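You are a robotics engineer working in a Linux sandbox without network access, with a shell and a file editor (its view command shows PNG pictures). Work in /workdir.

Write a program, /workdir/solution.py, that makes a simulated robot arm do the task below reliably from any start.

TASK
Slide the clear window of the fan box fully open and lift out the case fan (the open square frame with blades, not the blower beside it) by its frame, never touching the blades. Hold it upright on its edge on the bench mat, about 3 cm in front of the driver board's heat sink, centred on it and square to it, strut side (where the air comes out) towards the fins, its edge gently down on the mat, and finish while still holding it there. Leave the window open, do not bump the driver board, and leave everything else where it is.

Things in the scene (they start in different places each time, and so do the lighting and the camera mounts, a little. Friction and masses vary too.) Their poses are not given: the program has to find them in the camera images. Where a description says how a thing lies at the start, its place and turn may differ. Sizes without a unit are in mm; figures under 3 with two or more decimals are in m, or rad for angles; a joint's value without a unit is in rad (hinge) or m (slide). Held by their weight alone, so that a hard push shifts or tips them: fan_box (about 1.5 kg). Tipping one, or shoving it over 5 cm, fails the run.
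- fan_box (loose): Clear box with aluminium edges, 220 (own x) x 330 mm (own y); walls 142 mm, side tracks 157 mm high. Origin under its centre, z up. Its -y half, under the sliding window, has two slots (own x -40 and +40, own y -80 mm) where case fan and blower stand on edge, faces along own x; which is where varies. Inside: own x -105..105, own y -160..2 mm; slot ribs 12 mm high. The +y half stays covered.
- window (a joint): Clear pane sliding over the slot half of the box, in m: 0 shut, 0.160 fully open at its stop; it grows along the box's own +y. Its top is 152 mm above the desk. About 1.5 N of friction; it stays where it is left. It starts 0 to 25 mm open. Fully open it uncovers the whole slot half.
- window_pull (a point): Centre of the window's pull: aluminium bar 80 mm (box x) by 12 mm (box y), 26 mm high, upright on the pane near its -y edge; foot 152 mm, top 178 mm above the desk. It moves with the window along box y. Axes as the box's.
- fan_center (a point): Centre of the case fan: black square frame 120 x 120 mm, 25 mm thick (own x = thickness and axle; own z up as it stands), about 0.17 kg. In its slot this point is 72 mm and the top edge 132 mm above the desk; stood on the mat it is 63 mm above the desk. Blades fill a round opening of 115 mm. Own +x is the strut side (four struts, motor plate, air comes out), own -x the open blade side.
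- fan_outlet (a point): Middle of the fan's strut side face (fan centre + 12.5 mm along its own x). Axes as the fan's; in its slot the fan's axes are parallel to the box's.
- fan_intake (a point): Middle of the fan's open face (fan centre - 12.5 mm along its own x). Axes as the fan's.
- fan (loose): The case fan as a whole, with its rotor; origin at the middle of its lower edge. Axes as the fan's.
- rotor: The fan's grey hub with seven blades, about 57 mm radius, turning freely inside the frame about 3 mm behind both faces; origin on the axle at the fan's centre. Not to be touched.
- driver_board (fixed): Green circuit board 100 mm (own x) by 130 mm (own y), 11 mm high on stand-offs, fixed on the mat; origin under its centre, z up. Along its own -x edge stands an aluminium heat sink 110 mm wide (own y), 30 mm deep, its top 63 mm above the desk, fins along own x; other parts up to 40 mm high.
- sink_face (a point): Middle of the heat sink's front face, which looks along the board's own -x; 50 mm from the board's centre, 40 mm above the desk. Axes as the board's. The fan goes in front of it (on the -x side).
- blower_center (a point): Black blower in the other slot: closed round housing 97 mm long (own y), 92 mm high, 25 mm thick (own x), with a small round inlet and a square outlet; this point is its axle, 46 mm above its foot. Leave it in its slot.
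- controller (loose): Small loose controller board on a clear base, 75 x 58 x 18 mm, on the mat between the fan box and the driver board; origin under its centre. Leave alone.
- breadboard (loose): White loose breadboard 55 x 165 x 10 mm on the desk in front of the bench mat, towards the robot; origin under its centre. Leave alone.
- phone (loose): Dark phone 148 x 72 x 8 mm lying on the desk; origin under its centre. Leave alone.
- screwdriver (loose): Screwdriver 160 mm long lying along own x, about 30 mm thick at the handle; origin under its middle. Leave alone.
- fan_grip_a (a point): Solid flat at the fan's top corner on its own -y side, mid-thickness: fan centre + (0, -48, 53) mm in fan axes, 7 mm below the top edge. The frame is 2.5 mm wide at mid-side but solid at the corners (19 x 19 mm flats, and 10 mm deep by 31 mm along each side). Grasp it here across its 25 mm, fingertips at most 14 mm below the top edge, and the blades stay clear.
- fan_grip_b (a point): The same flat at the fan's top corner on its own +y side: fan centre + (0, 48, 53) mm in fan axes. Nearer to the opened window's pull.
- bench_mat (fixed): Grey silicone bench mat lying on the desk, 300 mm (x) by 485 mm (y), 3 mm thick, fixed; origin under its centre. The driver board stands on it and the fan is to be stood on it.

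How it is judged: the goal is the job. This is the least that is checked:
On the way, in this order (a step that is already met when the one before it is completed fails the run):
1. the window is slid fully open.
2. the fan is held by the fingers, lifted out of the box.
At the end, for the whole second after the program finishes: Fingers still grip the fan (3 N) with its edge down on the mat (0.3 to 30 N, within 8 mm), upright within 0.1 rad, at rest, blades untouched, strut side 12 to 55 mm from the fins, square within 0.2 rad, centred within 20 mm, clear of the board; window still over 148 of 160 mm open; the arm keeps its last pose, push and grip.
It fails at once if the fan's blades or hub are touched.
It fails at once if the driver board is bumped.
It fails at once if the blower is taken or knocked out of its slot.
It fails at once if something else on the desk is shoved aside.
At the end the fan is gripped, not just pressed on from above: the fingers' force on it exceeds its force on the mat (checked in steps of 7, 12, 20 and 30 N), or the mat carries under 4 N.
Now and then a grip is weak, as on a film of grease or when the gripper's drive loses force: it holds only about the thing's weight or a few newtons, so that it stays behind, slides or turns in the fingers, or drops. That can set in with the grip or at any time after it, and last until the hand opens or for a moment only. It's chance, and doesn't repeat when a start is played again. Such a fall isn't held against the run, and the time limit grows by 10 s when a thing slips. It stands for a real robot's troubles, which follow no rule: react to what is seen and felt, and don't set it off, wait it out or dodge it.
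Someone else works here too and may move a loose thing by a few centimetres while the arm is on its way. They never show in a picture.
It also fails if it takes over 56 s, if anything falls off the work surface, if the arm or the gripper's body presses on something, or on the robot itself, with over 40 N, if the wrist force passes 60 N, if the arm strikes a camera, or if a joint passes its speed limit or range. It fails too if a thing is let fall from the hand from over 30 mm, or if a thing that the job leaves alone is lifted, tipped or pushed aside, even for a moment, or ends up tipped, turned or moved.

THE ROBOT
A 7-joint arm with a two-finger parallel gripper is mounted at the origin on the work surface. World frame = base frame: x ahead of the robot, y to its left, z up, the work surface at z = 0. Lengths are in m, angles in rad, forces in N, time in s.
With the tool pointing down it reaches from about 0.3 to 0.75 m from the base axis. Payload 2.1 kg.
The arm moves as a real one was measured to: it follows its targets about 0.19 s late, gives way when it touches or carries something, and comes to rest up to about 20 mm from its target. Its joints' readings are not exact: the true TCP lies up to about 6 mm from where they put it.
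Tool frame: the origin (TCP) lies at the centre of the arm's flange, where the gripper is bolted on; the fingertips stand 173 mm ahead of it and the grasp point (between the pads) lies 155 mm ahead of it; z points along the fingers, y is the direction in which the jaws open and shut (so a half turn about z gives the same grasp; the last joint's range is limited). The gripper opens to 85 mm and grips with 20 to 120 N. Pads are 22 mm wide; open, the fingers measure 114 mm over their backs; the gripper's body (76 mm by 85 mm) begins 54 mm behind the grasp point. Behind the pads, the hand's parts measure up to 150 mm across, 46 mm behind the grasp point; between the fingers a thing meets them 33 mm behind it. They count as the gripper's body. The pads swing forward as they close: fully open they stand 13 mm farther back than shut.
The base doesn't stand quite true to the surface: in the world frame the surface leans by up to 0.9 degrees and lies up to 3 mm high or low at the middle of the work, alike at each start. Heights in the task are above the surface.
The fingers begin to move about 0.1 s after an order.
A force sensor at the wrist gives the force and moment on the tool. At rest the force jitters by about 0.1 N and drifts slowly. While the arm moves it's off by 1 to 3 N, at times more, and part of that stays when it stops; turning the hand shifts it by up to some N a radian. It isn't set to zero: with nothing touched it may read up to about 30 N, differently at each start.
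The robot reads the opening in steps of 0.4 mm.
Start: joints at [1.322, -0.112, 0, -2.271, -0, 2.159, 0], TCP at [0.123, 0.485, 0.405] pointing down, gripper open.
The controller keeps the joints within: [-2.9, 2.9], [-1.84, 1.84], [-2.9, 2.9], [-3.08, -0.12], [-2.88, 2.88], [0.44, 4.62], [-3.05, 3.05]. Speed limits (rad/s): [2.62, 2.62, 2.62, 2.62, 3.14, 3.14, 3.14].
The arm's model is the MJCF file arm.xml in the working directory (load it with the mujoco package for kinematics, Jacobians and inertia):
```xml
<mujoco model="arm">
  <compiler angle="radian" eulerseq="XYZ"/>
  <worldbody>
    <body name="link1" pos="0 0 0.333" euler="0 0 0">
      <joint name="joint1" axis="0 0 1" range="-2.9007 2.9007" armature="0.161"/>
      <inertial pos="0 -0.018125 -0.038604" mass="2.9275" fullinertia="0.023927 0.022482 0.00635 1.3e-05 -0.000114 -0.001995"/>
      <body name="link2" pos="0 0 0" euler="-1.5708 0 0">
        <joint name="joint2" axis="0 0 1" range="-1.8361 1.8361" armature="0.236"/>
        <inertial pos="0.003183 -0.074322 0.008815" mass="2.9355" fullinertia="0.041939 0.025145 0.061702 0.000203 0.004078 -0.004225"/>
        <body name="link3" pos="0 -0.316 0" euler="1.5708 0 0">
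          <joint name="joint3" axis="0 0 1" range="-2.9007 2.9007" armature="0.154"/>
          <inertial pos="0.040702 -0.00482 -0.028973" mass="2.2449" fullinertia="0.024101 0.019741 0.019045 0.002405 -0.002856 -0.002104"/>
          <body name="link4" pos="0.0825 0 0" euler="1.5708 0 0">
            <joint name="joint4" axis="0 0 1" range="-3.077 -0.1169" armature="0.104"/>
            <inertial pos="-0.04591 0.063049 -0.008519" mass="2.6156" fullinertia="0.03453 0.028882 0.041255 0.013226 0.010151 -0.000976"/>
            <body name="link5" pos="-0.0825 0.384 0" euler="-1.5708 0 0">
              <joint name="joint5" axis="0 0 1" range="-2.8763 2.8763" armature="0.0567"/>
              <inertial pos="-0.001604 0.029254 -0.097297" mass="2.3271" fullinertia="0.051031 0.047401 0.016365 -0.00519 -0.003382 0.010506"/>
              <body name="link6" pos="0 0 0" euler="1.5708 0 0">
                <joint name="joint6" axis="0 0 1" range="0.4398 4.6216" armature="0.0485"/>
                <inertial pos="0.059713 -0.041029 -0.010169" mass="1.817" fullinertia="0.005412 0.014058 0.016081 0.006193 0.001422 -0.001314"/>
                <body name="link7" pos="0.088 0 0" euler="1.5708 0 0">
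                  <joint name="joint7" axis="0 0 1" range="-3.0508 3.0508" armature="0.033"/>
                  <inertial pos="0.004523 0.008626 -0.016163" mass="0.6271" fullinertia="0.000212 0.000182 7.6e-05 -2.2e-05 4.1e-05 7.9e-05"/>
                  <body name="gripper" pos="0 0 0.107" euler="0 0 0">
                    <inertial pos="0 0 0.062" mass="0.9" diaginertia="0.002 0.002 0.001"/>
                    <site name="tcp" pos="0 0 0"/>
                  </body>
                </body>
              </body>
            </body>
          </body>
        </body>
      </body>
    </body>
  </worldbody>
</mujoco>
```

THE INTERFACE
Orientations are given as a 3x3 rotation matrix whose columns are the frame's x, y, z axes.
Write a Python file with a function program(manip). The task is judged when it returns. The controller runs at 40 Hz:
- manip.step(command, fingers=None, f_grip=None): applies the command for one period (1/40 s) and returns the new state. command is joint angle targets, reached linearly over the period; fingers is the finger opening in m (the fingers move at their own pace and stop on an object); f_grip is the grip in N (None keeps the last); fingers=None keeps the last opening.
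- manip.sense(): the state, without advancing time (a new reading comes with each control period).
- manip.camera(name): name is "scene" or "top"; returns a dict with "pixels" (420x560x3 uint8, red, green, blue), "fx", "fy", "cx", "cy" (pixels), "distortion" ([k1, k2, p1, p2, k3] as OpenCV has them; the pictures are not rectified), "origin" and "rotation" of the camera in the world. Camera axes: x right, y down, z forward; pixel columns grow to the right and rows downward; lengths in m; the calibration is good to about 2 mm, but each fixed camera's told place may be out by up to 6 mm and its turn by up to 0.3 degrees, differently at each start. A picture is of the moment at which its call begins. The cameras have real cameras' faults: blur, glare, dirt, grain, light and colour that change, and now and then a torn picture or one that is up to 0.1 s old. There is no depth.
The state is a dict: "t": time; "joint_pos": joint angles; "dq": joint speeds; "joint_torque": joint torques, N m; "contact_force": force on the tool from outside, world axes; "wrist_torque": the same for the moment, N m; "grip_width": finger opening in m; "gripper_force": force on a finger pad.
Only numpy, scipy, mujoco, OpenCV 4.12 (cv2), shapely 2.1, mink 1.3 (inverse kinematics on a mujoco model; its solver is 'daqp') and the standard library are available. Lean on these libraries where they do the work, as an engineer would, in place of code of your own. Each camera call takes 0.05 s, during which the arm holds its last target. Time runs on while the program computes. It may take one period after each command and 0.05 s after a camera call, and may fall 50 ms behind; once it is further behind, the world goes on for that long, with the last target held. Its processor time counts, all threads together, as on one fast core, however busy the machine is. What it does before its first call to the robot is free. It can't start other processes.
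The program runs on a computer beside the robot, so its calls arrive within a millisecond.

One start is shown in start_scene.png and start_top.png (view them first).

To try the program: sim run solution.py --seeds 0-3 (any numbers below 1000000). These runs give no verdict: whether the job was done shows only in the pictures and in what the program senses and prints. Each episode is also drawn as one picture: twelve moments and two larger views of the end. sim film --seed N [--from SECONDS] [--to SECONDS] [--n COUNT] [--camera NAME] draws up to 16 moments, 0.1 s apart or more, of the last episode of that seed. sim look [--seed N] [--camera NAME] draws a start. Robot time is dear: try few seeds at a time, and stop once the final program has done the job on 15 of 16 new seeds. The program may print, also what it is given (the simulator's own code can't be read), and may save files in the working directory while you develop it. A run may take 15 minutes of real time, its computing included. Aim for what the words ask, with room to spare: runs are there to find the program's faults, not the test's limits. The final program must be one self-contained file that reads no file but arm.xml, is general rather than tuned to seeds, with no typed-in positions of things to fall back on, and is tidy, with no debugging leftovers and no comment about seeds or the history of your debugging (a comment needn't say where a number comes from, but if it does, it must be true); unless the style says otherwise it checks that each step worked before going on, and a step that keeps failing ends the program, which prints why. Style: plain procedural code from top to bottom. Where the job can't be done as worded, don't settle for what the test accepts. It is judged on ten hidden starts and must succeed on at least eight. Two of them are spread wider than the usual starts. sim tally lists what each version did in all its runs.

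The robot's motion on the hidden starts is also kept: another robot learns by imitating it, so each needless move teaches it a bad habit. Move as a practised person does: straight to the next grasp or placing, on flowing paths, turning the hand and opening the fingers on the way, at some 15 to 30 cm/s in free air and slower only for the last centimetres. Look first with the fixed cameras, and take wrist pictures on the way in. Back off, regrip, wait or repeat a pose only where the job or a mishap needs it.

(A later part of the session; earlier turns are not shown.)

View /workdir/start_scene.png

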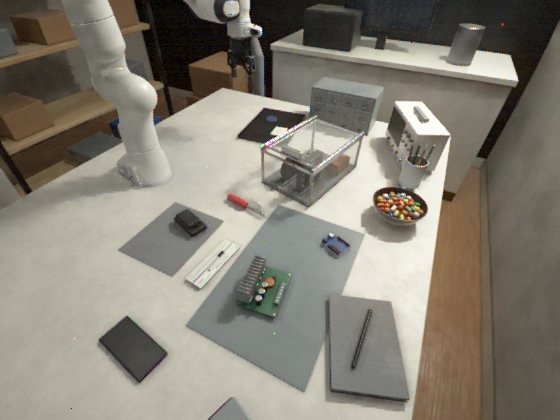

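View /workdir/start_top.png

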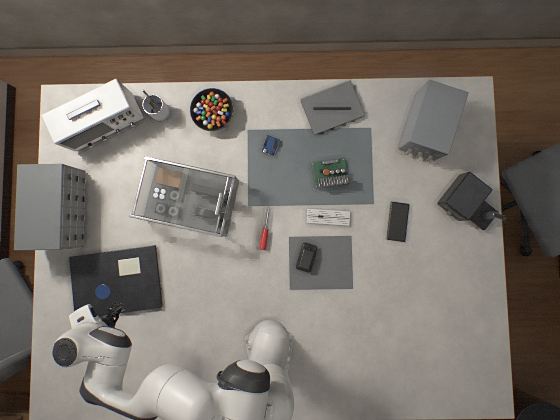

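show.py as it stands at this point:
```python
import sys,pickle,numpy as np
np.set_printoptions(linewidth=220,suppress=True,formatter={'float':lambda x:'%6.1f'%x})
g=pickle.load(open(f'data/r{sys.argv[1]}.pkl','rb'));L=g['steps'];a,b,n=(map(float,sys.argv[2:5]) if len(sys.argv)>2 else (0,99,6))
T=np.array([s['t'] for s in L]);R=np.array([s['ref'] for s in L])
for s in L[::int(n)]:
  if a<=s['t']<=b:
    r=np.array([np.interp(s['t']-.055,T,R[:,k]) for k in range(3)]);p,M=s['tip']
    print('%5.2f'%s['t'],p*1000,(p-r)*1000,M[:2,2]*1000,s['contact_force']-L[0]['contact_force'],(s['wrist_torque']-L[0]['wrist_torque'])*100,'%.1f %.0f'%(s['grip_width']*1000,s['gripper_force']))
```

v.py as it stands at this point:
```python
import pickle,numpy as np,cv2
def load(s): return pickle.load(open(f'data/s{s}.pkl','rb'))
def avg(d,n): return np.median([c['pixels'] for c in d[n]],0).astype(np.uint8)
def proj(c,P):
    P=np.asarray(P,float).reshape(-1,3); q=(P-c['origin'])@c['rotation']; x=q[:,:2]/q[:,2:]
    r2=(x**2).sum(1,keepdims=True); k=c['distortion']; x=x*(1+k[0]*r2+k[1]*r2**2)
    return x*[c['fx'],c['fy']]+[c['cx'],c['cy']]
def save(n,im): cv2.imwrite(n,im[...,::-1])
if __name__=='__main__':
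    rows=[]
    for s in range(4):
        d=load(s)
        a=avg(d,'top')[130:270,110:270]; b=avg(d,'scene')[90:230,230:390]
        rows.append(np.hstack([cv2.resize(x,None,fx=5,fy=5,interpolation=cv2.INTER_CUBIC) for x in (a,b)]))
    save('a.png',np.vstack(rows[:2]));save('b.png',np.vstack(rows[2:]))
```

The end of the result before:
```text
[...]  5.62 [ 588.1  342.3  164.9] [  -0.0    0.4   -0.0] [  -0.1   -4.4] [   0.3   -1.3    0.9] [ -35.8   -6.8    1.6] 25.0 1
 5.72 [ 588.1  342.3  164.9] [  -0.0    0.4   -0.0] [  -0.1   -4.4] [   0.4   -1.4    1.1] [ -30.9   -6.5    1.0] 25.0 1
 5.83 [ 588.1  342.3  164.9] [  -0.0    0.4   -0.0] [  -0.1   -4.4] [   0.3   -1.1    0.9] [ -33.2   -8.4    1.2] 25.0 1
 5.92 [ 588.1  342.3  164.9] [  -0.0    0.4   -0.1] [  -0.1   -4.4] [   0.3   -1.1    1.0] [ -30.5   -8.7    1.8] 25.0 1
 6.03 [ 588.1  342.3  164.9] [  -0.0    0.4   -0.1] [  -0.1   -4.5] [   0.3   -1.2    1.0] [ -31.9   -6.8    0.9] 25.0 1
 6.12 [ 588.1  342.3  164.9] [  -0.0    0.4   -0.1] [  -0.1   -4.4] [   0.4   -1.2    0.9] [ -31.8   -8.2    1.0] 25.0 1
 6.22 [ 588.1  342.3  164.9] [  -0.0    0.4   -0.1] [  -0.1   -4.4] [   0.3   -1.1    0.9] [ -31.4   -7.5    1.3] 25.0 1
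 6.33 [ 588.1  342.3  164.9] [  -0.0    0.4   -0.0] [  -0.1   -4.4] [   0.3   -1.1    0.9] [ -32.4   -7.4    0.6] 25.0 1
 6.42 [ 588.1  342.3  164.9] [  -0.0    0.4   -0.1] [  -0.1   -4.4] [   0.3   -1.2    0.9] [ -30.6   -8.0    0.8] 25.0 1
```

```bash
cd /workdir; python show.py 0 3.2 14.2 3; python show.py 1 4.2 5 1; cat > pv.py <<'E'
from v import *
import sys
rows=[]
for s in sys.argv[1:]:
    P=pickle.load(open(f'data/r{s}.pkl','rb'))['pics']
    z=lambda k,a,b,n:cv2.resize(P[k][2]['pixels'][a:a+n,b:b+n],(450,450),interpolation=cv2.INTER_CUBIC)
    rows.append(np.hstack([z(8,130,140,120),z(9,95,250,120),z(-2,130,260,120),z(-1,200,190,130)]))
save('a.png',np.vstack(rows))
E
python pv.py 0 1 2 3
```

View /workdir/a.png

```text
 3.20 [ 532.4  140.6  167.3] [  -0.4   -1.7   -1.3] [  -3.5    0.2] [  -0.3   -0.3   -0.6] [  -8.0    9.9   -1.0] 25.0 0
 3.27 [ 534.2  143.7  165.0] [  -0.0   -1.3   -1.0] [  -0.1    1.5] [   0.0   -0.3   -0.3] [  -7.2    7.8   -1.0] 25.0 0
 3.35 [ 537.4  147.5  165.3] [   1.2   -1.1    0.2] [   3.7    3.2] [  -1.6   -3.9    0.9] [-114.5   68.8   14.1] 25.0 3
 3.42 [ 538.7  150.7  165.3] [  -0.0   -2.8    0.3] [  -1.7    1.0] [  -0.2   -2.5    0.8] [ -67.7    6.3    2.9] 25.0 1
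 3.50 [ 541.6  155.8  165.2] [  -0.4   -3.7    0.2] [  -2.8    1.0] [  -1.4   -2.5    1.3] [ -62.0   54.5    5.2] 25.0 1
 3.58 [ 545.8  163.9  165.2] [  -0.2   -3.0    0.2] [  -0.3    1.4] [  -0.0   -3.3    0.7] [ -78.3    9.9    3.3] 25.0 1
 3.65 [ 550.4  172.6  165.2] [   0.1   -2.5    0.2] [  -0.6   -0.1] [  -0.5   -2.6    0.2] [ -73.6    9.2    3.2] 25.0 1
 3.73 [ 555.1  181.3  165.1] [   0.2   -2.4    0.1] [  -2.2   -0.4] [  -1.5   -2.2    1.4] [ -56.8   39.3    5.1] 25.0 1
 3.80 [ 559.9  190.3  165.0] [   0.4   -1.9    0.0] [  -1.3    0.5] [   0.0   -2.6    1.0] [ -66.9   19.6    2.9] 25.0 1
 3.88 [ 564.5  199.1  165.0] [   0.3   -1.8   -0.0] [  -0.5    0.6] [   0.5   -2.1    0.7] [ -70.4    7.9    3.1] 25.0 1
 3.95 [ 568.9  207.5  165.0] [   0.2   -2.0   -0.0] [  -1.4   -0.1] [  -0.0   -2.2   -0.0] [ -73.8   10.6    4.1] 25.0 1
 4.03 [ 573.6  216.3  164.9] [   0.3   -1.8   -0.1] [  -1.3    0.1] [  -0.7   -1.9    0.7] [ -69.3   19.9    4.1] 25.0 1
 4.10 [ 578.4  225.3  164.9] [   0.4   -1.3   -0.1] [  -0.5    0.6] [   0.5   -3.0    0.3] [ -76.0    3.5    3.0] 25.0 1
 4.17 [ 583.1  234.2  164.8] [   0.5   -1.1   -0.2] [  -0.4    0.6] [   0.4   -3.3    0.3] [ -76.9   -0.4    2.4] 25.0 1
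 4.25 [ 587.7  242.8  164.8] [   0.5   -1.0   -0.2] [  -0.7    0.6] [   0.2   -3.2    0.7] [ -74.9    6.9    2.7] 25.0 1
 4.33 [ 592.3  251.7  164.7] [   0.6   -0.8   -0.3] [  -0.5    0.9] [   0.0   -2.7   -0.0] [ -80.5   -2.3    2.3] 25.0 1
 4.40 [ 597.0  260.5  164.7] [   0.8   -0.4   -0.3] [   0.0    1.2] [   0.2   -2.4   -0.0] [ -82.2  -11.7    2.4] 25.0 1
 4.47 [ 601.3  268.6  164.6] [   1.1    0.2   -0.4] [   0.2    1.5] [   1.3   -1.6   -0.5] [ -73.6  -13.6    1.3] 25.0 1
 4.55 [ 604.8  275.0  164.6] [   1.3    0.8   -0.4] [   0.4    1.8] [   1.9   -1.3   -0.5] [ -68.9  -21.8    0.9] 25.0 1
 4.62 [ 607.0  279.3  164.6] [   1.4    1.0   -0.4] [   1.2    2.3] [   1.5   -2.0   -0.2] [ -62.9  -19.9    0.5] 25.0 1
 4.70 [ 608.0  281.7  164.6] [   0.9    0.7   -0.4] [   0.8    2.1] [   0.8   -2.2   -0.2] [ -62.9  -14.3   -0.1] 25.0 1
 4.78 [ 608.5  283.4  164.7] [   0.3    0.3   -0.3] [   0.1    1.3] [   0.4   -2.7   -0.5] [ -70.4  -11.2    1.3] 25.0 1
 4.90 [ 609.2  285.7  164.4] [   1.0    3.0   -0.2] [   0.8    0.8] [   0.5   -1.7    0.0] [ -55.9   -7.3   -0.1] 25.0 1
 5.03 [ 608.9  285.3  164.3] [   1.1    3.7   -0.3] [   0.3    0.3] [   0.3    0.0   -0.1] [  -6.0    2.9   -1.0] 25.0 0
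 5.10 [ 608.2  284.4  164.0] [   0.6    4.7   -0.5] [   0.4    0.0] [  -0.3    0.7   -0.1] [   0.1    5.8   -0.9] 31.0 0
 5.17 [ 608.5  281.1  163.5] [  -0.1    4.9   -0.8] [   1.9   -0.3] [  -0.7    0.0   -0.2] [   3.0    8.3   -0.4] 41.9 0
 5.25 [ 610.8  274.7  163.0] [  -0.3    3.5   -0.8] [   1.5   -1.7] [  -0.3   -0.3    0.4] [  -1.0    6.8   -0.7] 53.2 0
 5.33 [ 615.4  266.7  162.8] [   0.1    1.8   -0.2] [   2.2   -1.2] [  -0.1    0.1   -0.4] [  -4.9    5.5   -1.2] 56.0 0
 5.40 [ 621.3  258.8  162.5] [   0.9    0.8    0.3] [   3.7    0.0] [  -0.1    0.3   -0.4] [  -7.5    1.2   -0.5] 56.0 0
 5.47 [ 626.4  251.6  161.5] [   0.9    0.2    0.5] [   3.1   -1.1] [   0.5   -0.5    0.5] [ -10.0    0.6   -1.7] 56.0 0
 5.55 [ 630.1  246.4  159.6] [   0.5    0.3    0.6] [   2.3   -1.8] [   0.6   -0.3    1.1] [  -9.1    0.9   -0.9] 56.0 0
 5.62 [ 632.0  243.1  156.4] [  -0.2    0.5    0.7] [   0.5   -2.5] [   0.3   -0.3    0.7] [ -10.0    0.6   -1.5] 56.0 0
 5.70 [ 633.3  242.0  152.0] [  -0.1    1.0    1.0] [   1.0   -2.4] [   0.7   -0.4    1.1] [  -8.2    1.1   -1.2] 56.0 0
 5.78 [ 633.9  242.0  146.0] [   0.2    1.4    0.7] [   2.6   -1.8] [   0.7   -0.4    0.8] [  -4.0    0.8   -0.4] 56.0 0
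 5.85 [ 633.0  241.5  139.1] [  -0.7    1.0   -0.3] [   0.4   -2.7] [   0.3   -0.1   -0.2] [  -5.1    4.4   -0.0] 56.0 0
 5.92 [ 633.0  240.9  132.9] [  -0.7    0.4   -0.6] [   0.1   -2.9] [   0.5   -0.1    0.6] [  -6.3    5.7   -0.1] 56.0 0
 6.00 [ 634.1  240.6  128.0] [   0.3    0.0   -0.2] [   2.4   -2.0] [   1.0    0.3    0.5] [  -4.9    0.6   -0.5] 56.0 0
 6.08 [ 633.8  240.2  124.1] [   0.0   -0.4   -0.2] [   0.8   -2.7] [   0.4    0.3   -0.1] [  -6.4    3.8   -0.7] 56.0 0
 6.15 [ 633.5  240.2  122.0] [  -0.2   -0.3   -0.1] [   0.2   -2.8] [   0.1    0.0   -0.3] [  -7.2    5.8   -1.0] 56.0 0
 6.22 [ 634.1  240.6  121.7] [   0.3    0.1    0.5] [   2.3   -1.9] [   0.3   -0.0    0.2] [  -4.6    1.1   -0.6] 56.0 0
 6.30 [ 634.1  240.6  121.7] [   0.3    0.1    0.7] [   2.2   -1.9] [   0.3   -0.1   -0.0] [  -4.9    4.9   -1.1] 56.0 0
 6.38 [ 634.1  240.6  121.7] [   0.3   -0.0    0.7] [   2.2   -1.9] [   0.5    0.1   -0.1] [  -5.5    2.6   -0.6] 56.0 0
 6.45 [ 634.1  240.6  121.7] [   0.3   -0.0    0.7] [   2.2   -1.8] [   0.4    0.1    0.0] [  -5.8    3.3   -0.7] 50.0 0
 6.53 [ 634.1  240.6  121.7] [   0.3    0.1    0.7] [   2.1   -1.6] [   0.3   -0.0    0.2] [  -5.3    3.4   -1.2] 39.1 0
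 6.60 [ 634.1  240.6  121.7] [   0.3    0.1    0.7] [   2.1   -1.5] [   0.1   -0.0    0.3] [  -0.1    6.1   -0.5] 27.8 0
 6.67 [ 634.4  240.5  122.1] [   0.7   -0.0    1.1] [   2.8   -1.0] [   0.7    0.4    0.7] [  10.5   -6.0   -0.4] 23.2 59
 6.75 [ 634.3  240.7  122.1] [   0.6    0.1    1.1] [   2.6   -0.7] [   1.1    0.0    1.4] [ -13.3  -15.9   -1.0] 23.2 59
 6.83 [ 634.4  240.6  122.1] [   0.6    0.0    1.1] [   2.6   -0.7] [   0.8    0.1    0.9] [  -6.1   -5.9   -0.4] 23.2 59
 6.90 [ 634.4  240.6  122.1] [   0.6    0.1    1.1] [   2.5   -0.6] [   0.8   -0.0    1.2] [ -10.1  -14.8    0.2] 23.2 59
 6.97 [ 634.4  240.6  122.1] [   0.6    0.1    1.1] [   2.5   -0.4] [   0.9    0.1    1.0] [  -8.6  -13.2   -0.1] 23.2 59
 7.05 [ 634.4  240.6  122.1] [   0.6    0.1    1.1] [   2.4   -0.3] [   1.0   -0.0    1.0] [ -10.0  -16.0    0.6] 23.2 59
 7.12 [ 634.4  240.6  122.1] [   0.6    0.1    1.0] [   2.4   -0.1] [   0.9   -0.1    0.9] [ -11.4  -16.3    1.0] 23.2 59
 7.20 [ 634.4  240.6  122.1] [   0.6    0.0    0.6] [   2.3   -0.0] [   1.0    0.1    0.9] [ -10.8  -17.6    0.8] 23.2 59
 7.28 [ 634.4  240.6  122.1] [   0.6    0.1   -0.7] [   2.3    0.1] [   0.9   -0.1   -0.3] [ -14.6  -15.9    1.8] 23.2 59
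 7.35 [ 633.9  240.5  122.7] [   0.1   -0.1   -2.8] [   0.3   -0.5] [   1.1   -0.6   -1.9] [ -30.2  -25.5   10.3] 23.2 59
 7.42 [ 633.9  240.2  124.6] [   0.1   -0.4   -4.5] [  -1.4   -1.1] [   0.5   -0.2   -2.8] [ -10.5  -24.1    6.6] 23.2 59
 7.50 [ 634.3  240.4  128.5] [   0.6   -0.2   -4.9] [  -1.3   -0.8] [   0.6   -0.1   -2.3] [  -3.9  -13.4    1.6] 23.2 59
 7.58 [ 634.2  240.7  133.6] [   0.4    0.2   -4.6] [  -2.2   -0.8] [   1.2   -0.0   -3.0] [ -10.9  -29.4    6.7] 23.2 59
 7.65 [ 634.0  240.9  139.8] [   0.3    0.3   -4.6] [  -2.3   -0.6] [  -0.3   -0.2   -2.8] [   1.3    4.7   -2.0] 23.2 59
 7.72 [ 633.4  240.9  148.6] [  -0.4    0.4   -4.9] [  -3.6   -0.9] [  -0.4    0.4   -3.9] [  -1.3    0.1   -1.2] 23.2 59
 7.80 [ 633.1  241.0  161.8] [  -0.6    0.5   -4.1] [  -3.9   -0.9] [   0.4    0.6   -3.2] [   0.4    1.6   -0.9] 23.2 59
 7.88 [ 633.4  241.1  179.0] [  -0.4    0.6   -1.9] [  -2.4   -0.3] [   0.6    0.9   -1.7] [   1.2   -2.9   -1.9] 23.2 59
 7.95 [ 633.2  241.0  197.3] [  -0.5    0.4    0.2] [  -2.0   -0.1] [  -0.1    0.3   -1.1] [  -0.1   -2.6   -0.7] 23.2 59
 8.03 [ 632.9  240.8  214.5] [  -0.8    0.2    0.8] [  -1.9   -0.1] [   0.1    0.1   -2.3] [   0.1    0.9   -0.7] 23.2 59
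 8.10 [ 633.0  240.8  230.1] [  -0.8    0.2   -0.0] [  -1.6    0.1] [   0.2    0.0   -1.5] [  -0.8   -1.1   -0.4] 23.2 59
 8.18 [ 632.9  240.7  245.6] [  -0.8    0.2   -1.0] [  -2.8   -0.4] [  -0.4    0.6   -2.1] [   0.1   -0.3   -1.4] 23.2 59
 8.25 [ 633.1  240.5  261.7] [  -0.6    0.5   -0.6] [  -3.3   -0.5] [   0.6   -0.0   -1.8] [   5.1    0.8   -0.7] 23.2 59
 8.32 [ 633.5  238.4  276.4] [   0.1    1.4    1.0] [  -1.6    0.6] [   0.5    0.6    0.2] [  20.1   -2.4   -1.2] 23.2 59
 8.40 [ 633.2  230.9  286.3] [   0.7    1.6    2.1] [  -0.5    1.0] [   0.6    2.0    1.3] [  26.8   -2.4   -1.4] 23.2 59
 8.47 [ 631.3  216.6  289.5] [   0.2    0.3    1.3] [  -3.3    0.3] [  -0.8    1.4   -0.0] [  17.6    5.0   -2.2] 23.2 59
 8.55 [ 628.7  197.3  288.1] [  -0.5   -1.6   -0.7] [  -5.4    0.9] [   0.2    0.1   -2.2] [   7.5    6.5   -1.5] 23.2 59
 8.62 [ 627.4  176.4  286.2] [   0.3   -3.2   -1.9] [  -1.8    1.9] [   0.5   -1.9   -3.2] [  -2.2   -6.1   -2.4] 23.2 59
 8.70 [ 624.4  156.4  285.7] [  -0.6   -3.5   -1.5] [  -4.5   -0.1] [   0.1   -1.5   -1.8] [  -6.4    0.4   -1.5] 23.2 59
 8.78 [ 621.7  138.6  286.0] [  -1.2   -1.7   -0.3] [  -5.1   -0.5] [   1.4    0.2   -1.8] [   1.9    6.9   -0.8] 23.2 59
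 8.85 [ 620.6  120.7  285.7] [  -0.1    0.0    0.4] [   1.0    0.2] [  -0.6    1.3   -2.3] [  11.0   -8.4   -0.8] 23.2 59
 8.93 [ 617.4  100.6  284.2] [  -1.2   -0.4   -0.2] [  -2.3   -1.2] [  -0.9    0.2   -1.2] [   5.8   -1.8   -1.3] 23.2 59
 9.00 [ 614.4   79.8  282.7] [  -2.1   -1.5   -0.7] [  -6.0   -2.1] [  -0.7   -0.9   -1.4] [  -1.3   12.4   -1.8] 23.2 59
 9.07 [ 614.1   59.9  282.1] [  -0.3   -1.7   -0.5] [   0.3   -1.6] [   0.1   -0.6   -1.2] [   1.1   -8.0   -1.6] 23.2 59
 9.15 [ 611.5   40.6  281.1] [  -0.7   -1.5   -0.5] [  -1.2   -2.0] [   0.4    0.2   -1.3] [   5.0    5.7   -1.7] 23.2 59
 9.22 [ 608.1   21.2  280.0] [  -2.0   -1.1   -0.7] [  -5.3   -2.4] [  -1.1    0.2   -3.1] [   5.5   13.2   -1.0] 23.2 59
 9.30 [ 607.0    1.6  279.2] [  -1.0   -1.1   -0.5] [  -1.1   -2.3] [  -0.4   -0.1   -2.4] [   5.9   -1.3   -2.0] 23.2 59
 9.38 [ 604.9  -18.3  278.4] [  -0.9   -1.3   -0.4] [  -1.0   -2.5] [  -0.5    0.1   -1.4] [   5.3    6.0   -1.1] 23.2 59
 9.45 [ 601.9  -38.1  277.3] [  -1.7   -1.5   -0.6] [  -4.1   -2.3] [  -0.4    0.3   -1.1] [   4.2    7.4   -1.4] 23.2 59
 9.53 [ 600.2  -57.6  276.4] [  -1.3   -1.3   -0.6] [  -2.5   -2.0] [  -0.5    0.6   -2.2] [   5.7    2.5   -1.5] 23.2 59
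 9.60 [ 598.2  -76.9  275.7] [  -1.2   -1.0   -0.3] [  -1.6   -1.6] [   1.1   -0.5   -0.5] [   6.5    3.7   -0.9] 23.2 59
 9.68 [ 595.3  -96.3  275.2] [  -2.0   -0.8    0.1] [  -2.4   -1.1] [   0.5   -0.4   -0.8] [   6.6    0.5   -0.6] 23.2 59
 9.75 [ 592.5 -115.8  274.5] [  -2.7   -0.7    0.4] [  -3.0   -0.5] [  -0.6   -0.4   -1.8] [   5.0    4.5   -0.2] 23.2 59
 9.82 [ 590.4 -134.5  273.5] [  -2.9   -1.6    0.9] [  -3.3   -0.3] [  -0.0   -0.5   -1.6] [  -5.0    4.3   -0.9] 23.2 59
 9.90 [ 589.1 -150.0  270.9] [  -2.6   -3.1    1.5] [  -3.0   -0.7] [  -1.5   -1.5   -1.1] [ -18.2    6.0    0.1] 23.2 59
 9.97 [ 588.9 -158.7  265.3] [  -1.9   -3.2    1.6] [  -1.5   -0.8] [  -1.7   -1.8   -0.7] [ -22.8    3.4   -1.0] 23.2 59
10.05 [ 589.2 -160.1  255.7] [  -1.2   -0.8    0.7] [  -1.2    0.5] [  -0.6   -0.2   -1.2] [  -6.3    1.8   -0.5] 23.2 59
10.12 [ 589.3 -158.1  243.7] [  -1.0    2.1   -0.9] [  -2.2    2.1] [  -0.2    1.1   -2.5] [  14.7    3.4   -0.7] 23.2 59
10.20 [ 589.6 -157.6  231.8] [  -0.7    2.6   -1.6] [  -1.5    2.5] [  -0.7    1.7   -2.6] [  17.5    1.7   -0.0] 23.2 59
10.28 [ 589.6 -159.6  221.0] [  -0.6    0.6   -1.2] [  -0.7    2.8] [  -1.2   -0.3   -1.8] [   4.5    1.2   -0.3] 23.2 59
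10.35 [ 589.3 -161.5  210.6] [  -0.9   -1.3   -0.3] [  -0.4    3.3] [  -0.6   -1.3   -2.0] [  -1.2    5.2   -1.7] 23.2 59
10.43 [ 589.5 -161.7  199.7] [  -0.8   -1.4    0.1] [   0.8    3.3] [  -0.3   -0.2   -1.4] [   0.6    3.0   -0.7] 23.2 59
10.50 [ 589.8 -160.6  188.3] [  -0.4   -0.3   -0.1] [   1.3    3.5] [  -0.2   -0.1   -1.0] [   7.5    2.1   -0.3] 23.2 59
10.57 [ 589.9 -159.7  176.8] [  -0.4    0.5   -0.4] [   0.4    4.1] [  -0.5    0.2   -1.3] [  11.0    4.6   -0.8] 23.2 59
10.65 [ 590.1 -160.1  165.5] [  -0.1    0.1   -0.4] [   1.1    3.9] [  -0.0   -0.4   -1.2] [   6.8    3.1   -0.5] 23.2 59
10.72 [ 590.3 -160.7  154.3] [   0.0   -0.5   -0.4] [   1.8    3.5] [   0.1   -0.5   -1.5] [   3.3    0.7   -0.5] 23.2 59
10.80 [ 590.1 -160.6  143.3] [  -0.2   -0.3   -0.8] [   0.6    3.7] [  -1.3   -1.0   -1.9] [   4.8    5.0   -0.6] 23.2 59
10.88 [ 590.2 -160.2  133.9] [  -0.0    0.1   -1.4] [   0.8    3.7] [  -0.8   -0.2   -2.8] [   7.6    4.7   -0.7] 23.2 59
10.95 [ 590.5 -160.1  127.7] [   0.3    0.2   -1.5] [   1.5    3.6] [   0.0   -0.1   -3.0] [   6.9    1.1   -0.4] 23.2 59
11.03 [ 590.4 -160.1  124.8] [   0.1    0.2   -0.6] [   0.5    3.8] [  -0.4   -0.1   -2.4] [   6.3    4.6   -0.1] 23.2 59
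11.10 [ 590.6 -160.1  124.3] [   0.3    0.1    0.9] [   1.4    3.5] [  -0.5   -0.1   -1.9] [   6.7    4.7   -0.8] 23.2 59
11.18 [ 591.0 -160.2  123.7] [   0.7   -0.0    1.9] [   3.0    3.1] [  -0.8    0.1   -1.5] [   6.0    1.0    0.1] 23.2 59
11.25 [ 590.8 -160.2  121.8] [   0.5    0.1    1.5] [   1.7    3.4] [  -0.5    0.2   -1.5] [   6.3    4.6   -0.6] 23.2 59
11.32 [ 590.8 -160.1  119.2] [   0.5    0.1    0.3] [   1.0    3.6] [  -1.1   -0.0   -1.9] [   6.8    5.5   -1.1] 23.2 59
11.40 [ 591.1 -160.2  116.9] [   0.9    0.0   -0.5] [   1.6    3.4] [  -0.4   -0.1   -2.0] [   6.7    1.2   -0.2] 23.2 59
11.47 [ 591.1 -160.1  115.2] [   0.8    0.2   -0.7] [   0.5    3.7] [  -0.4    0.5   -2.0] [  19.9    1.3    1.5] 23.2 59
11.55 [ 591.3 -159.9  114.2] [   1.0    0.3   -0.1] [   0.9    3.7] [  -0.7    0.5   -0.5] [   4.9   12.5   -2.2] 23.2 59
11.62 [ 591.6 -160.0  113.8] [   1.3    0.3    1.0] [   2.3    2.9] [  -0.8    0.6    0.7] [  10.1   11.8   -2.6] 23.2 59
11.70 [ 591.6 -159.8  113.7] [   0.2    0.1   -0.4] [   2.4    2.5] [  -0.6    0.1    0.9] [  -5.9    9.8   -3.1] 23.2 59
11.78 [ 591.6 -159.8  113.7] [   0.2    0.1   -0.4] [   2.3    2.0] [  -0.6    0.1    0.8] [  -4.6   12.1   -2.7] 23.2 59
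11.85 [ 591.6 -159.8  113.7] [   0.2    0.1   -0.4] [   2.2    1.8] [  -0.7    0.1    0.8] [  -3.8   10.3   -2.8] 23.2 59
11.93 [ 591.6 -159.8  113.7] [   0.2    0.1   -0.4] [   2.1    1.4] [  -0.6    0.0    0.7] [  -6.0    9.3   -3.3] 23.2 59
12.00 [ 591.7 -159.8  113.7] [   0.2    0.1   -0.4] [   2.0    0.9] [  -0.5    0.0    0.6] [  -8.6    6.7   -2.2] 23.2 59
12.07 [ 591.7 -159.8  113.7] [   0.2    0.1   -0.4] [   1.9    0.7] [  -0.5    0.2    0.6] [  -6.0    6.3   -2.5] 23.2 59
12.15 [ 591.7 -159.8  113.7] [   0.2    0.1   -0.4] [   1.9    0.6] [  -0.4    0.1    0.6] [  -7.1    5.8   -2.8] 23.2 59
12.22 [ 591.7 -159.8  113.7] [   0.2    0.1   -0.4] [   1.8    0.2] [  -0.6    0.1    0.5] [  -6.7    5.4   -1.8] 23.2 59
12.30 [ 591.7 -159.8  113.7] [   0.2    0.1   -0.4] [   1.7   -0.0] [  -0.5    0.1    0.3] [  -7.2    4.3   -1.6] 23.2 59
12.38 [ 591.7 -159.8  113.7] [   0.2    0.1   -0.4] [   1.7   -0.0] [  -0.5    0.1    0.3] [  -5.8    4.0   -1.1] 23.2 59
12.45 [ 591.7 -159.8  113.7] [   0.2    0.1   -0.4] [   1.7   -0.2] [  -0.5   -0.0    0.4] [  -6.9    3.4   -0.7] 23.2 59
12.53 [ 591.7 -159.8  113.7] [   0.2    0.1   -0.4] [   1.6   -0.4] [  -0.4    0.0    0.2] [  -7.4    3.6   -1.0] 23.2 59
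12.60 [ 591.7 -159.8  113.7] [   0.2    0.1   -0.4] [   1.7   -0.3] [  -0.3    0.1    0.4] [  -4.0    4.6   -1.0] 23.2 59
12.68 [ 591.7 -159.8  113.7] [   0.2    0.1   -0.4] [   1.7   -0.3] [  -0.4    0.0    0.3] [  -4.8    4.4   -0.5] 23.2 59
12.75 [ 591.7 -159.8  113.7] [   0.2    0.1   -0.4] [   1.6   -0.4] [  -0.5   -0.0    0.3] [  -5.6    2.9    0.4] 23.2 59
12.82 [ 591.7 -159.8  113.7] [   0.2    0.1   -0.4] [   1.6   -0.4] [  -0.4    0.1    0.2] [  -5.9    3.5   -1.0] 23.2 59
12.90 [ 591.7 -159.8  113.7] [   0.2    0.1   -0.4] [   1.6   -0.4] [  -0.4    0.2    0.3] [  -6.0    3.7   -0.2] 23.2 59
12.97 [ 591.7 -159.8  113.7] [   0.2    0.1   -0.4] [   1.6   -0.4] [  -0.4    0.1    0.2] [  -5.8    3.8   -0.6] 23.2 59
13.05 [ 591.7 -159.8  113.7] [   0.2    0.1   -0.4] [   1.6   -0.4] [  -0.4    0.0    0.3] [  -5.4    3.0   -0.3] 23.2 59
13.12 [ 591.7 -159.8  113.7] [   0.2    0.1   -0.4] [   1.6   -0.4] [  -0.4    0.0    0.3] [  -6.0    3.3    0.2] 23.2 59
13.20 [ 591.7 -159.8  113.7] [   0.2    0.1   -0.4] [   1.6   -0.4] [  -0.4    0.1    0.3] [  -6.1    3.7   -0.2] 23.2 59
13.28 [ 591.7 -159.8  113.7] [   0.2    0.1   -0.4] [   1.6   -0.4] [  -0.4    0.0    0.2] [  -6.3    3.6    0.4] 23.2 59
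13.35 [ 591.7 -159.8  113.7] [   0.2    0.1   -0.4] [   1.6   -0.4] [  -0.4    0.0    0.3] [  -5.7    3.8    0.1] 23.2 59
13.43 [ 591.7 -159.8  113.7] [   0.2    0.1   -0.4] [   1.6   -0.4] [  -0.4    0.0    0.3] [  -6.9    4.2    0.3] 23.2 59
13.50 [ 591.7 -159.8  113.7] [   0.2    0.1   -0.4] [   1.6   -0.4] [  -0.4    0.0    0.3] [  -5.0    4.6    0.2] 23.2 59
13.57 [ 591.7 -159.8  113.7] [   0.2    0.1   -0.4] [   1.6   -0.4] [  -0.4   -0.0    0.2] [  -5.8    3.2   -0.2] 23.2 59
 4.20 [ 589.0  313.4  165.5] [   0.4   -0.8    0.5] [  -0.0   -0.1] [  -0.3   -2.6    1.4] [ -61.1    7.3    5.7] 25.0 1
 4.22 [ 589.7  316.6  165.5] [   0.4   -0.7    0.5] [  -0.1   -0.1] [   0.1   -2.7    0.9] [ -61.7    8.7    5.1] 25.0 1
 4.25 [ 590.3  319.9  165.5] [   0.4   -0.7    0.5] [  -0.1   -0.1] [  -0.1   -3.0    1.0] [ -63.2    7.5    6.5] 25.0 1
 4.28 [ 590.9  323.1  165.5] [   0.4   -0.6    0.5] [  -0.1    0.0] [   0.5   -2.2    1.2] [ -62.4    7.1    4.8] 25.0 1
 4.30 [ 591.5  326.4  165.5] [   0.4   -0.6    0.5] [  -0.1    0.1] [   0.5   -2.2    1.2] [ -63.1    5.9    5.2] 25.0 1
 4.33 [ 592.1  329.6  165.4] [   0.4   -0.5    0.4] [  -0.0    0.2] [   0.2   -2.4    1.3] [ -61.9    4.8    5.3] 25.0 1
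 4.35 [ 592.7  332.9  165.4] [   0.4   -0.3    0.4] [   0.1    0.3] [   0.4   -2.4    1.8] [ -61.9    4.3    5.4] 25.0 1
 4.38 [ 593.3  336.1  165.4] [   0.4   -0.1    0.4] [   0.1    0.4] [   0.5   -2.3    2.1] [ -60.2    2.7    5.1] 25.0 1
 4.40 [ 593.9  339.3  165.4] [   0.4    0.1    0.4] [   0.2    0.5] [  -0.1   -1.7    2.1] [ -58.2    1.0    5.2] 25.0 1
 4.42 [ 594.5  342.3  165.4] [   0.5    0.3    0.4] [   0.3    0.6] [   0.2   -2.4    1.9] [ -56.5   -0.4    5.0] 25.0 1
 4.45 [ 595.1  345.2  165.4] [   0.5    0.6    0.4] [   0.4    0.7] [   0.0   -1.7    1.8] [ -52.7   -0.2    5.2] 25.0 1
 4.47 [ 595.6  347.9  165.4] [   0.6    0.8    0.4] [   0.5    0.8] [   0.3   -1.4    1.7] [ -49.9    0.0    5.5] 25.0 1
 4.50 [ 596.1  350.3  165.4] [   0.6    1.1    0.4] [   0.7    1.0] [   0.3   -0.9    2.0] [ -46.9   -1.1    4.4] 25.0 1
 4.53 [ 596.5  352.5  165.4] [   0.6    1.3    0.4] [   0.8    1.1] [   1.1   -0.9    1.7] [ -44.2   -0.2    4.3] 25.0 1
 4.55 [ 596.8  354.3  165.4] [   0.7    1.4    0.4] [   0.9    1.2] [   1.0   -1.0    1.9] [ -42.4   -2.3    4.3] 25.0 1
 4.58 [ 597.1  355.9  165.4] [   0.7    1.4    0.4] [   1.1    1.3] [   0.8   -1.1    1.8] [ -40.1   -2.2    4.1] 25.0 1
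 4.60 [ 597.4  357.2  165.4] [   0.7    1.4    0.4] [   1.2    1.4] [   0.7   -1.2    1.6] [ -40.3   -1.6    3.8] 25.0 1
 4.62 [ 597.4  358.1  165.4] [   0.5    1.2    0.4] [   0.9    1.1] [  -0.0   -5.1    3.4] [-163.1    7.9   13.8] 25.0 3
 4.65 [ 597.5  358.3  165.4] [   0.3    0.4    0.4] [  -0.1    0.1] [   0.1   -3.0    1.8] [ -79.3   11.9    8.0] 25.0 2
 4.67 [ 597.4  358.4  165.5] [   0.1   -0.4    0.5] [  -1.1   -0.7] [   0.1   -3.7    0.9] [-100.3   -1.4    7.8] 25.0 2
 4.75 [ 597.6  358.3  165.4] [   0.1    0.3   -0.0] [  -2.0   -1.8] [  -1.7   -2.7    2.5] [ -75.9   55.8    9.9] 25.0 2
 4.78 [ 597.6  358.3  165.4] [   0.1    0.4   -0.0] [  -2.0   -1.8] [  -1.7   -3.0    2.7] [ -82.7   53.1   10.4] 25.0 2
 4.85 [ 597.5  358.2  165.4] [   0.1    0.5   -0.0] [  -2.1   -1.9] [  -1.1   -2.4    2.9] [ -70.9   43.2    8.7] 25.0 2
 4.88 [ 597.4  358.2  165.3] [   0.0    0.5   -0.1] [  -2.3   -2.0] [   0.2   -1.2    1.4] [ -32.3    0.2    3.2] 25.0 1
 4.90 [ 597.4  358.1  165.3] [   0.0    0.4   -0.1] [  -2.2   -2.0] [   0.2   -0.8    0.8] [ -21.6   -6.5    2.1] 25.0 0
 4.92 [ 597.4  358.2  165.2] [  -0.0    0.5   -0.2] [  -2.1   -1.9] [   0.0   -1.0    1.1] [ -28.2   -0.8    2.8] 25.0 1
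 4.95 [ 597.3  358.2  165.1] [  -0.1    0.5   -0.3] [  -2.2   -2.0] [   0.1   -1.1    0.9] [ -25.3   -3.4    2.1] 25.0 0
 4.97 [ 597.3  358.2  165.0] [  -0.1    0.5   -0.4] [  -2.2   -2.0] [   0.1   -0.9    0.9] [ -21.9   -2.3    2.8] 25.0 0
 5.00 [ 597.2  358.2  164.9] [  -0.1    0.5   -0.5] [  -2.2   -2.0] [   0.1   -0.9    0.8] [ -22.1   -1.9    3.7] 25.0 0
```

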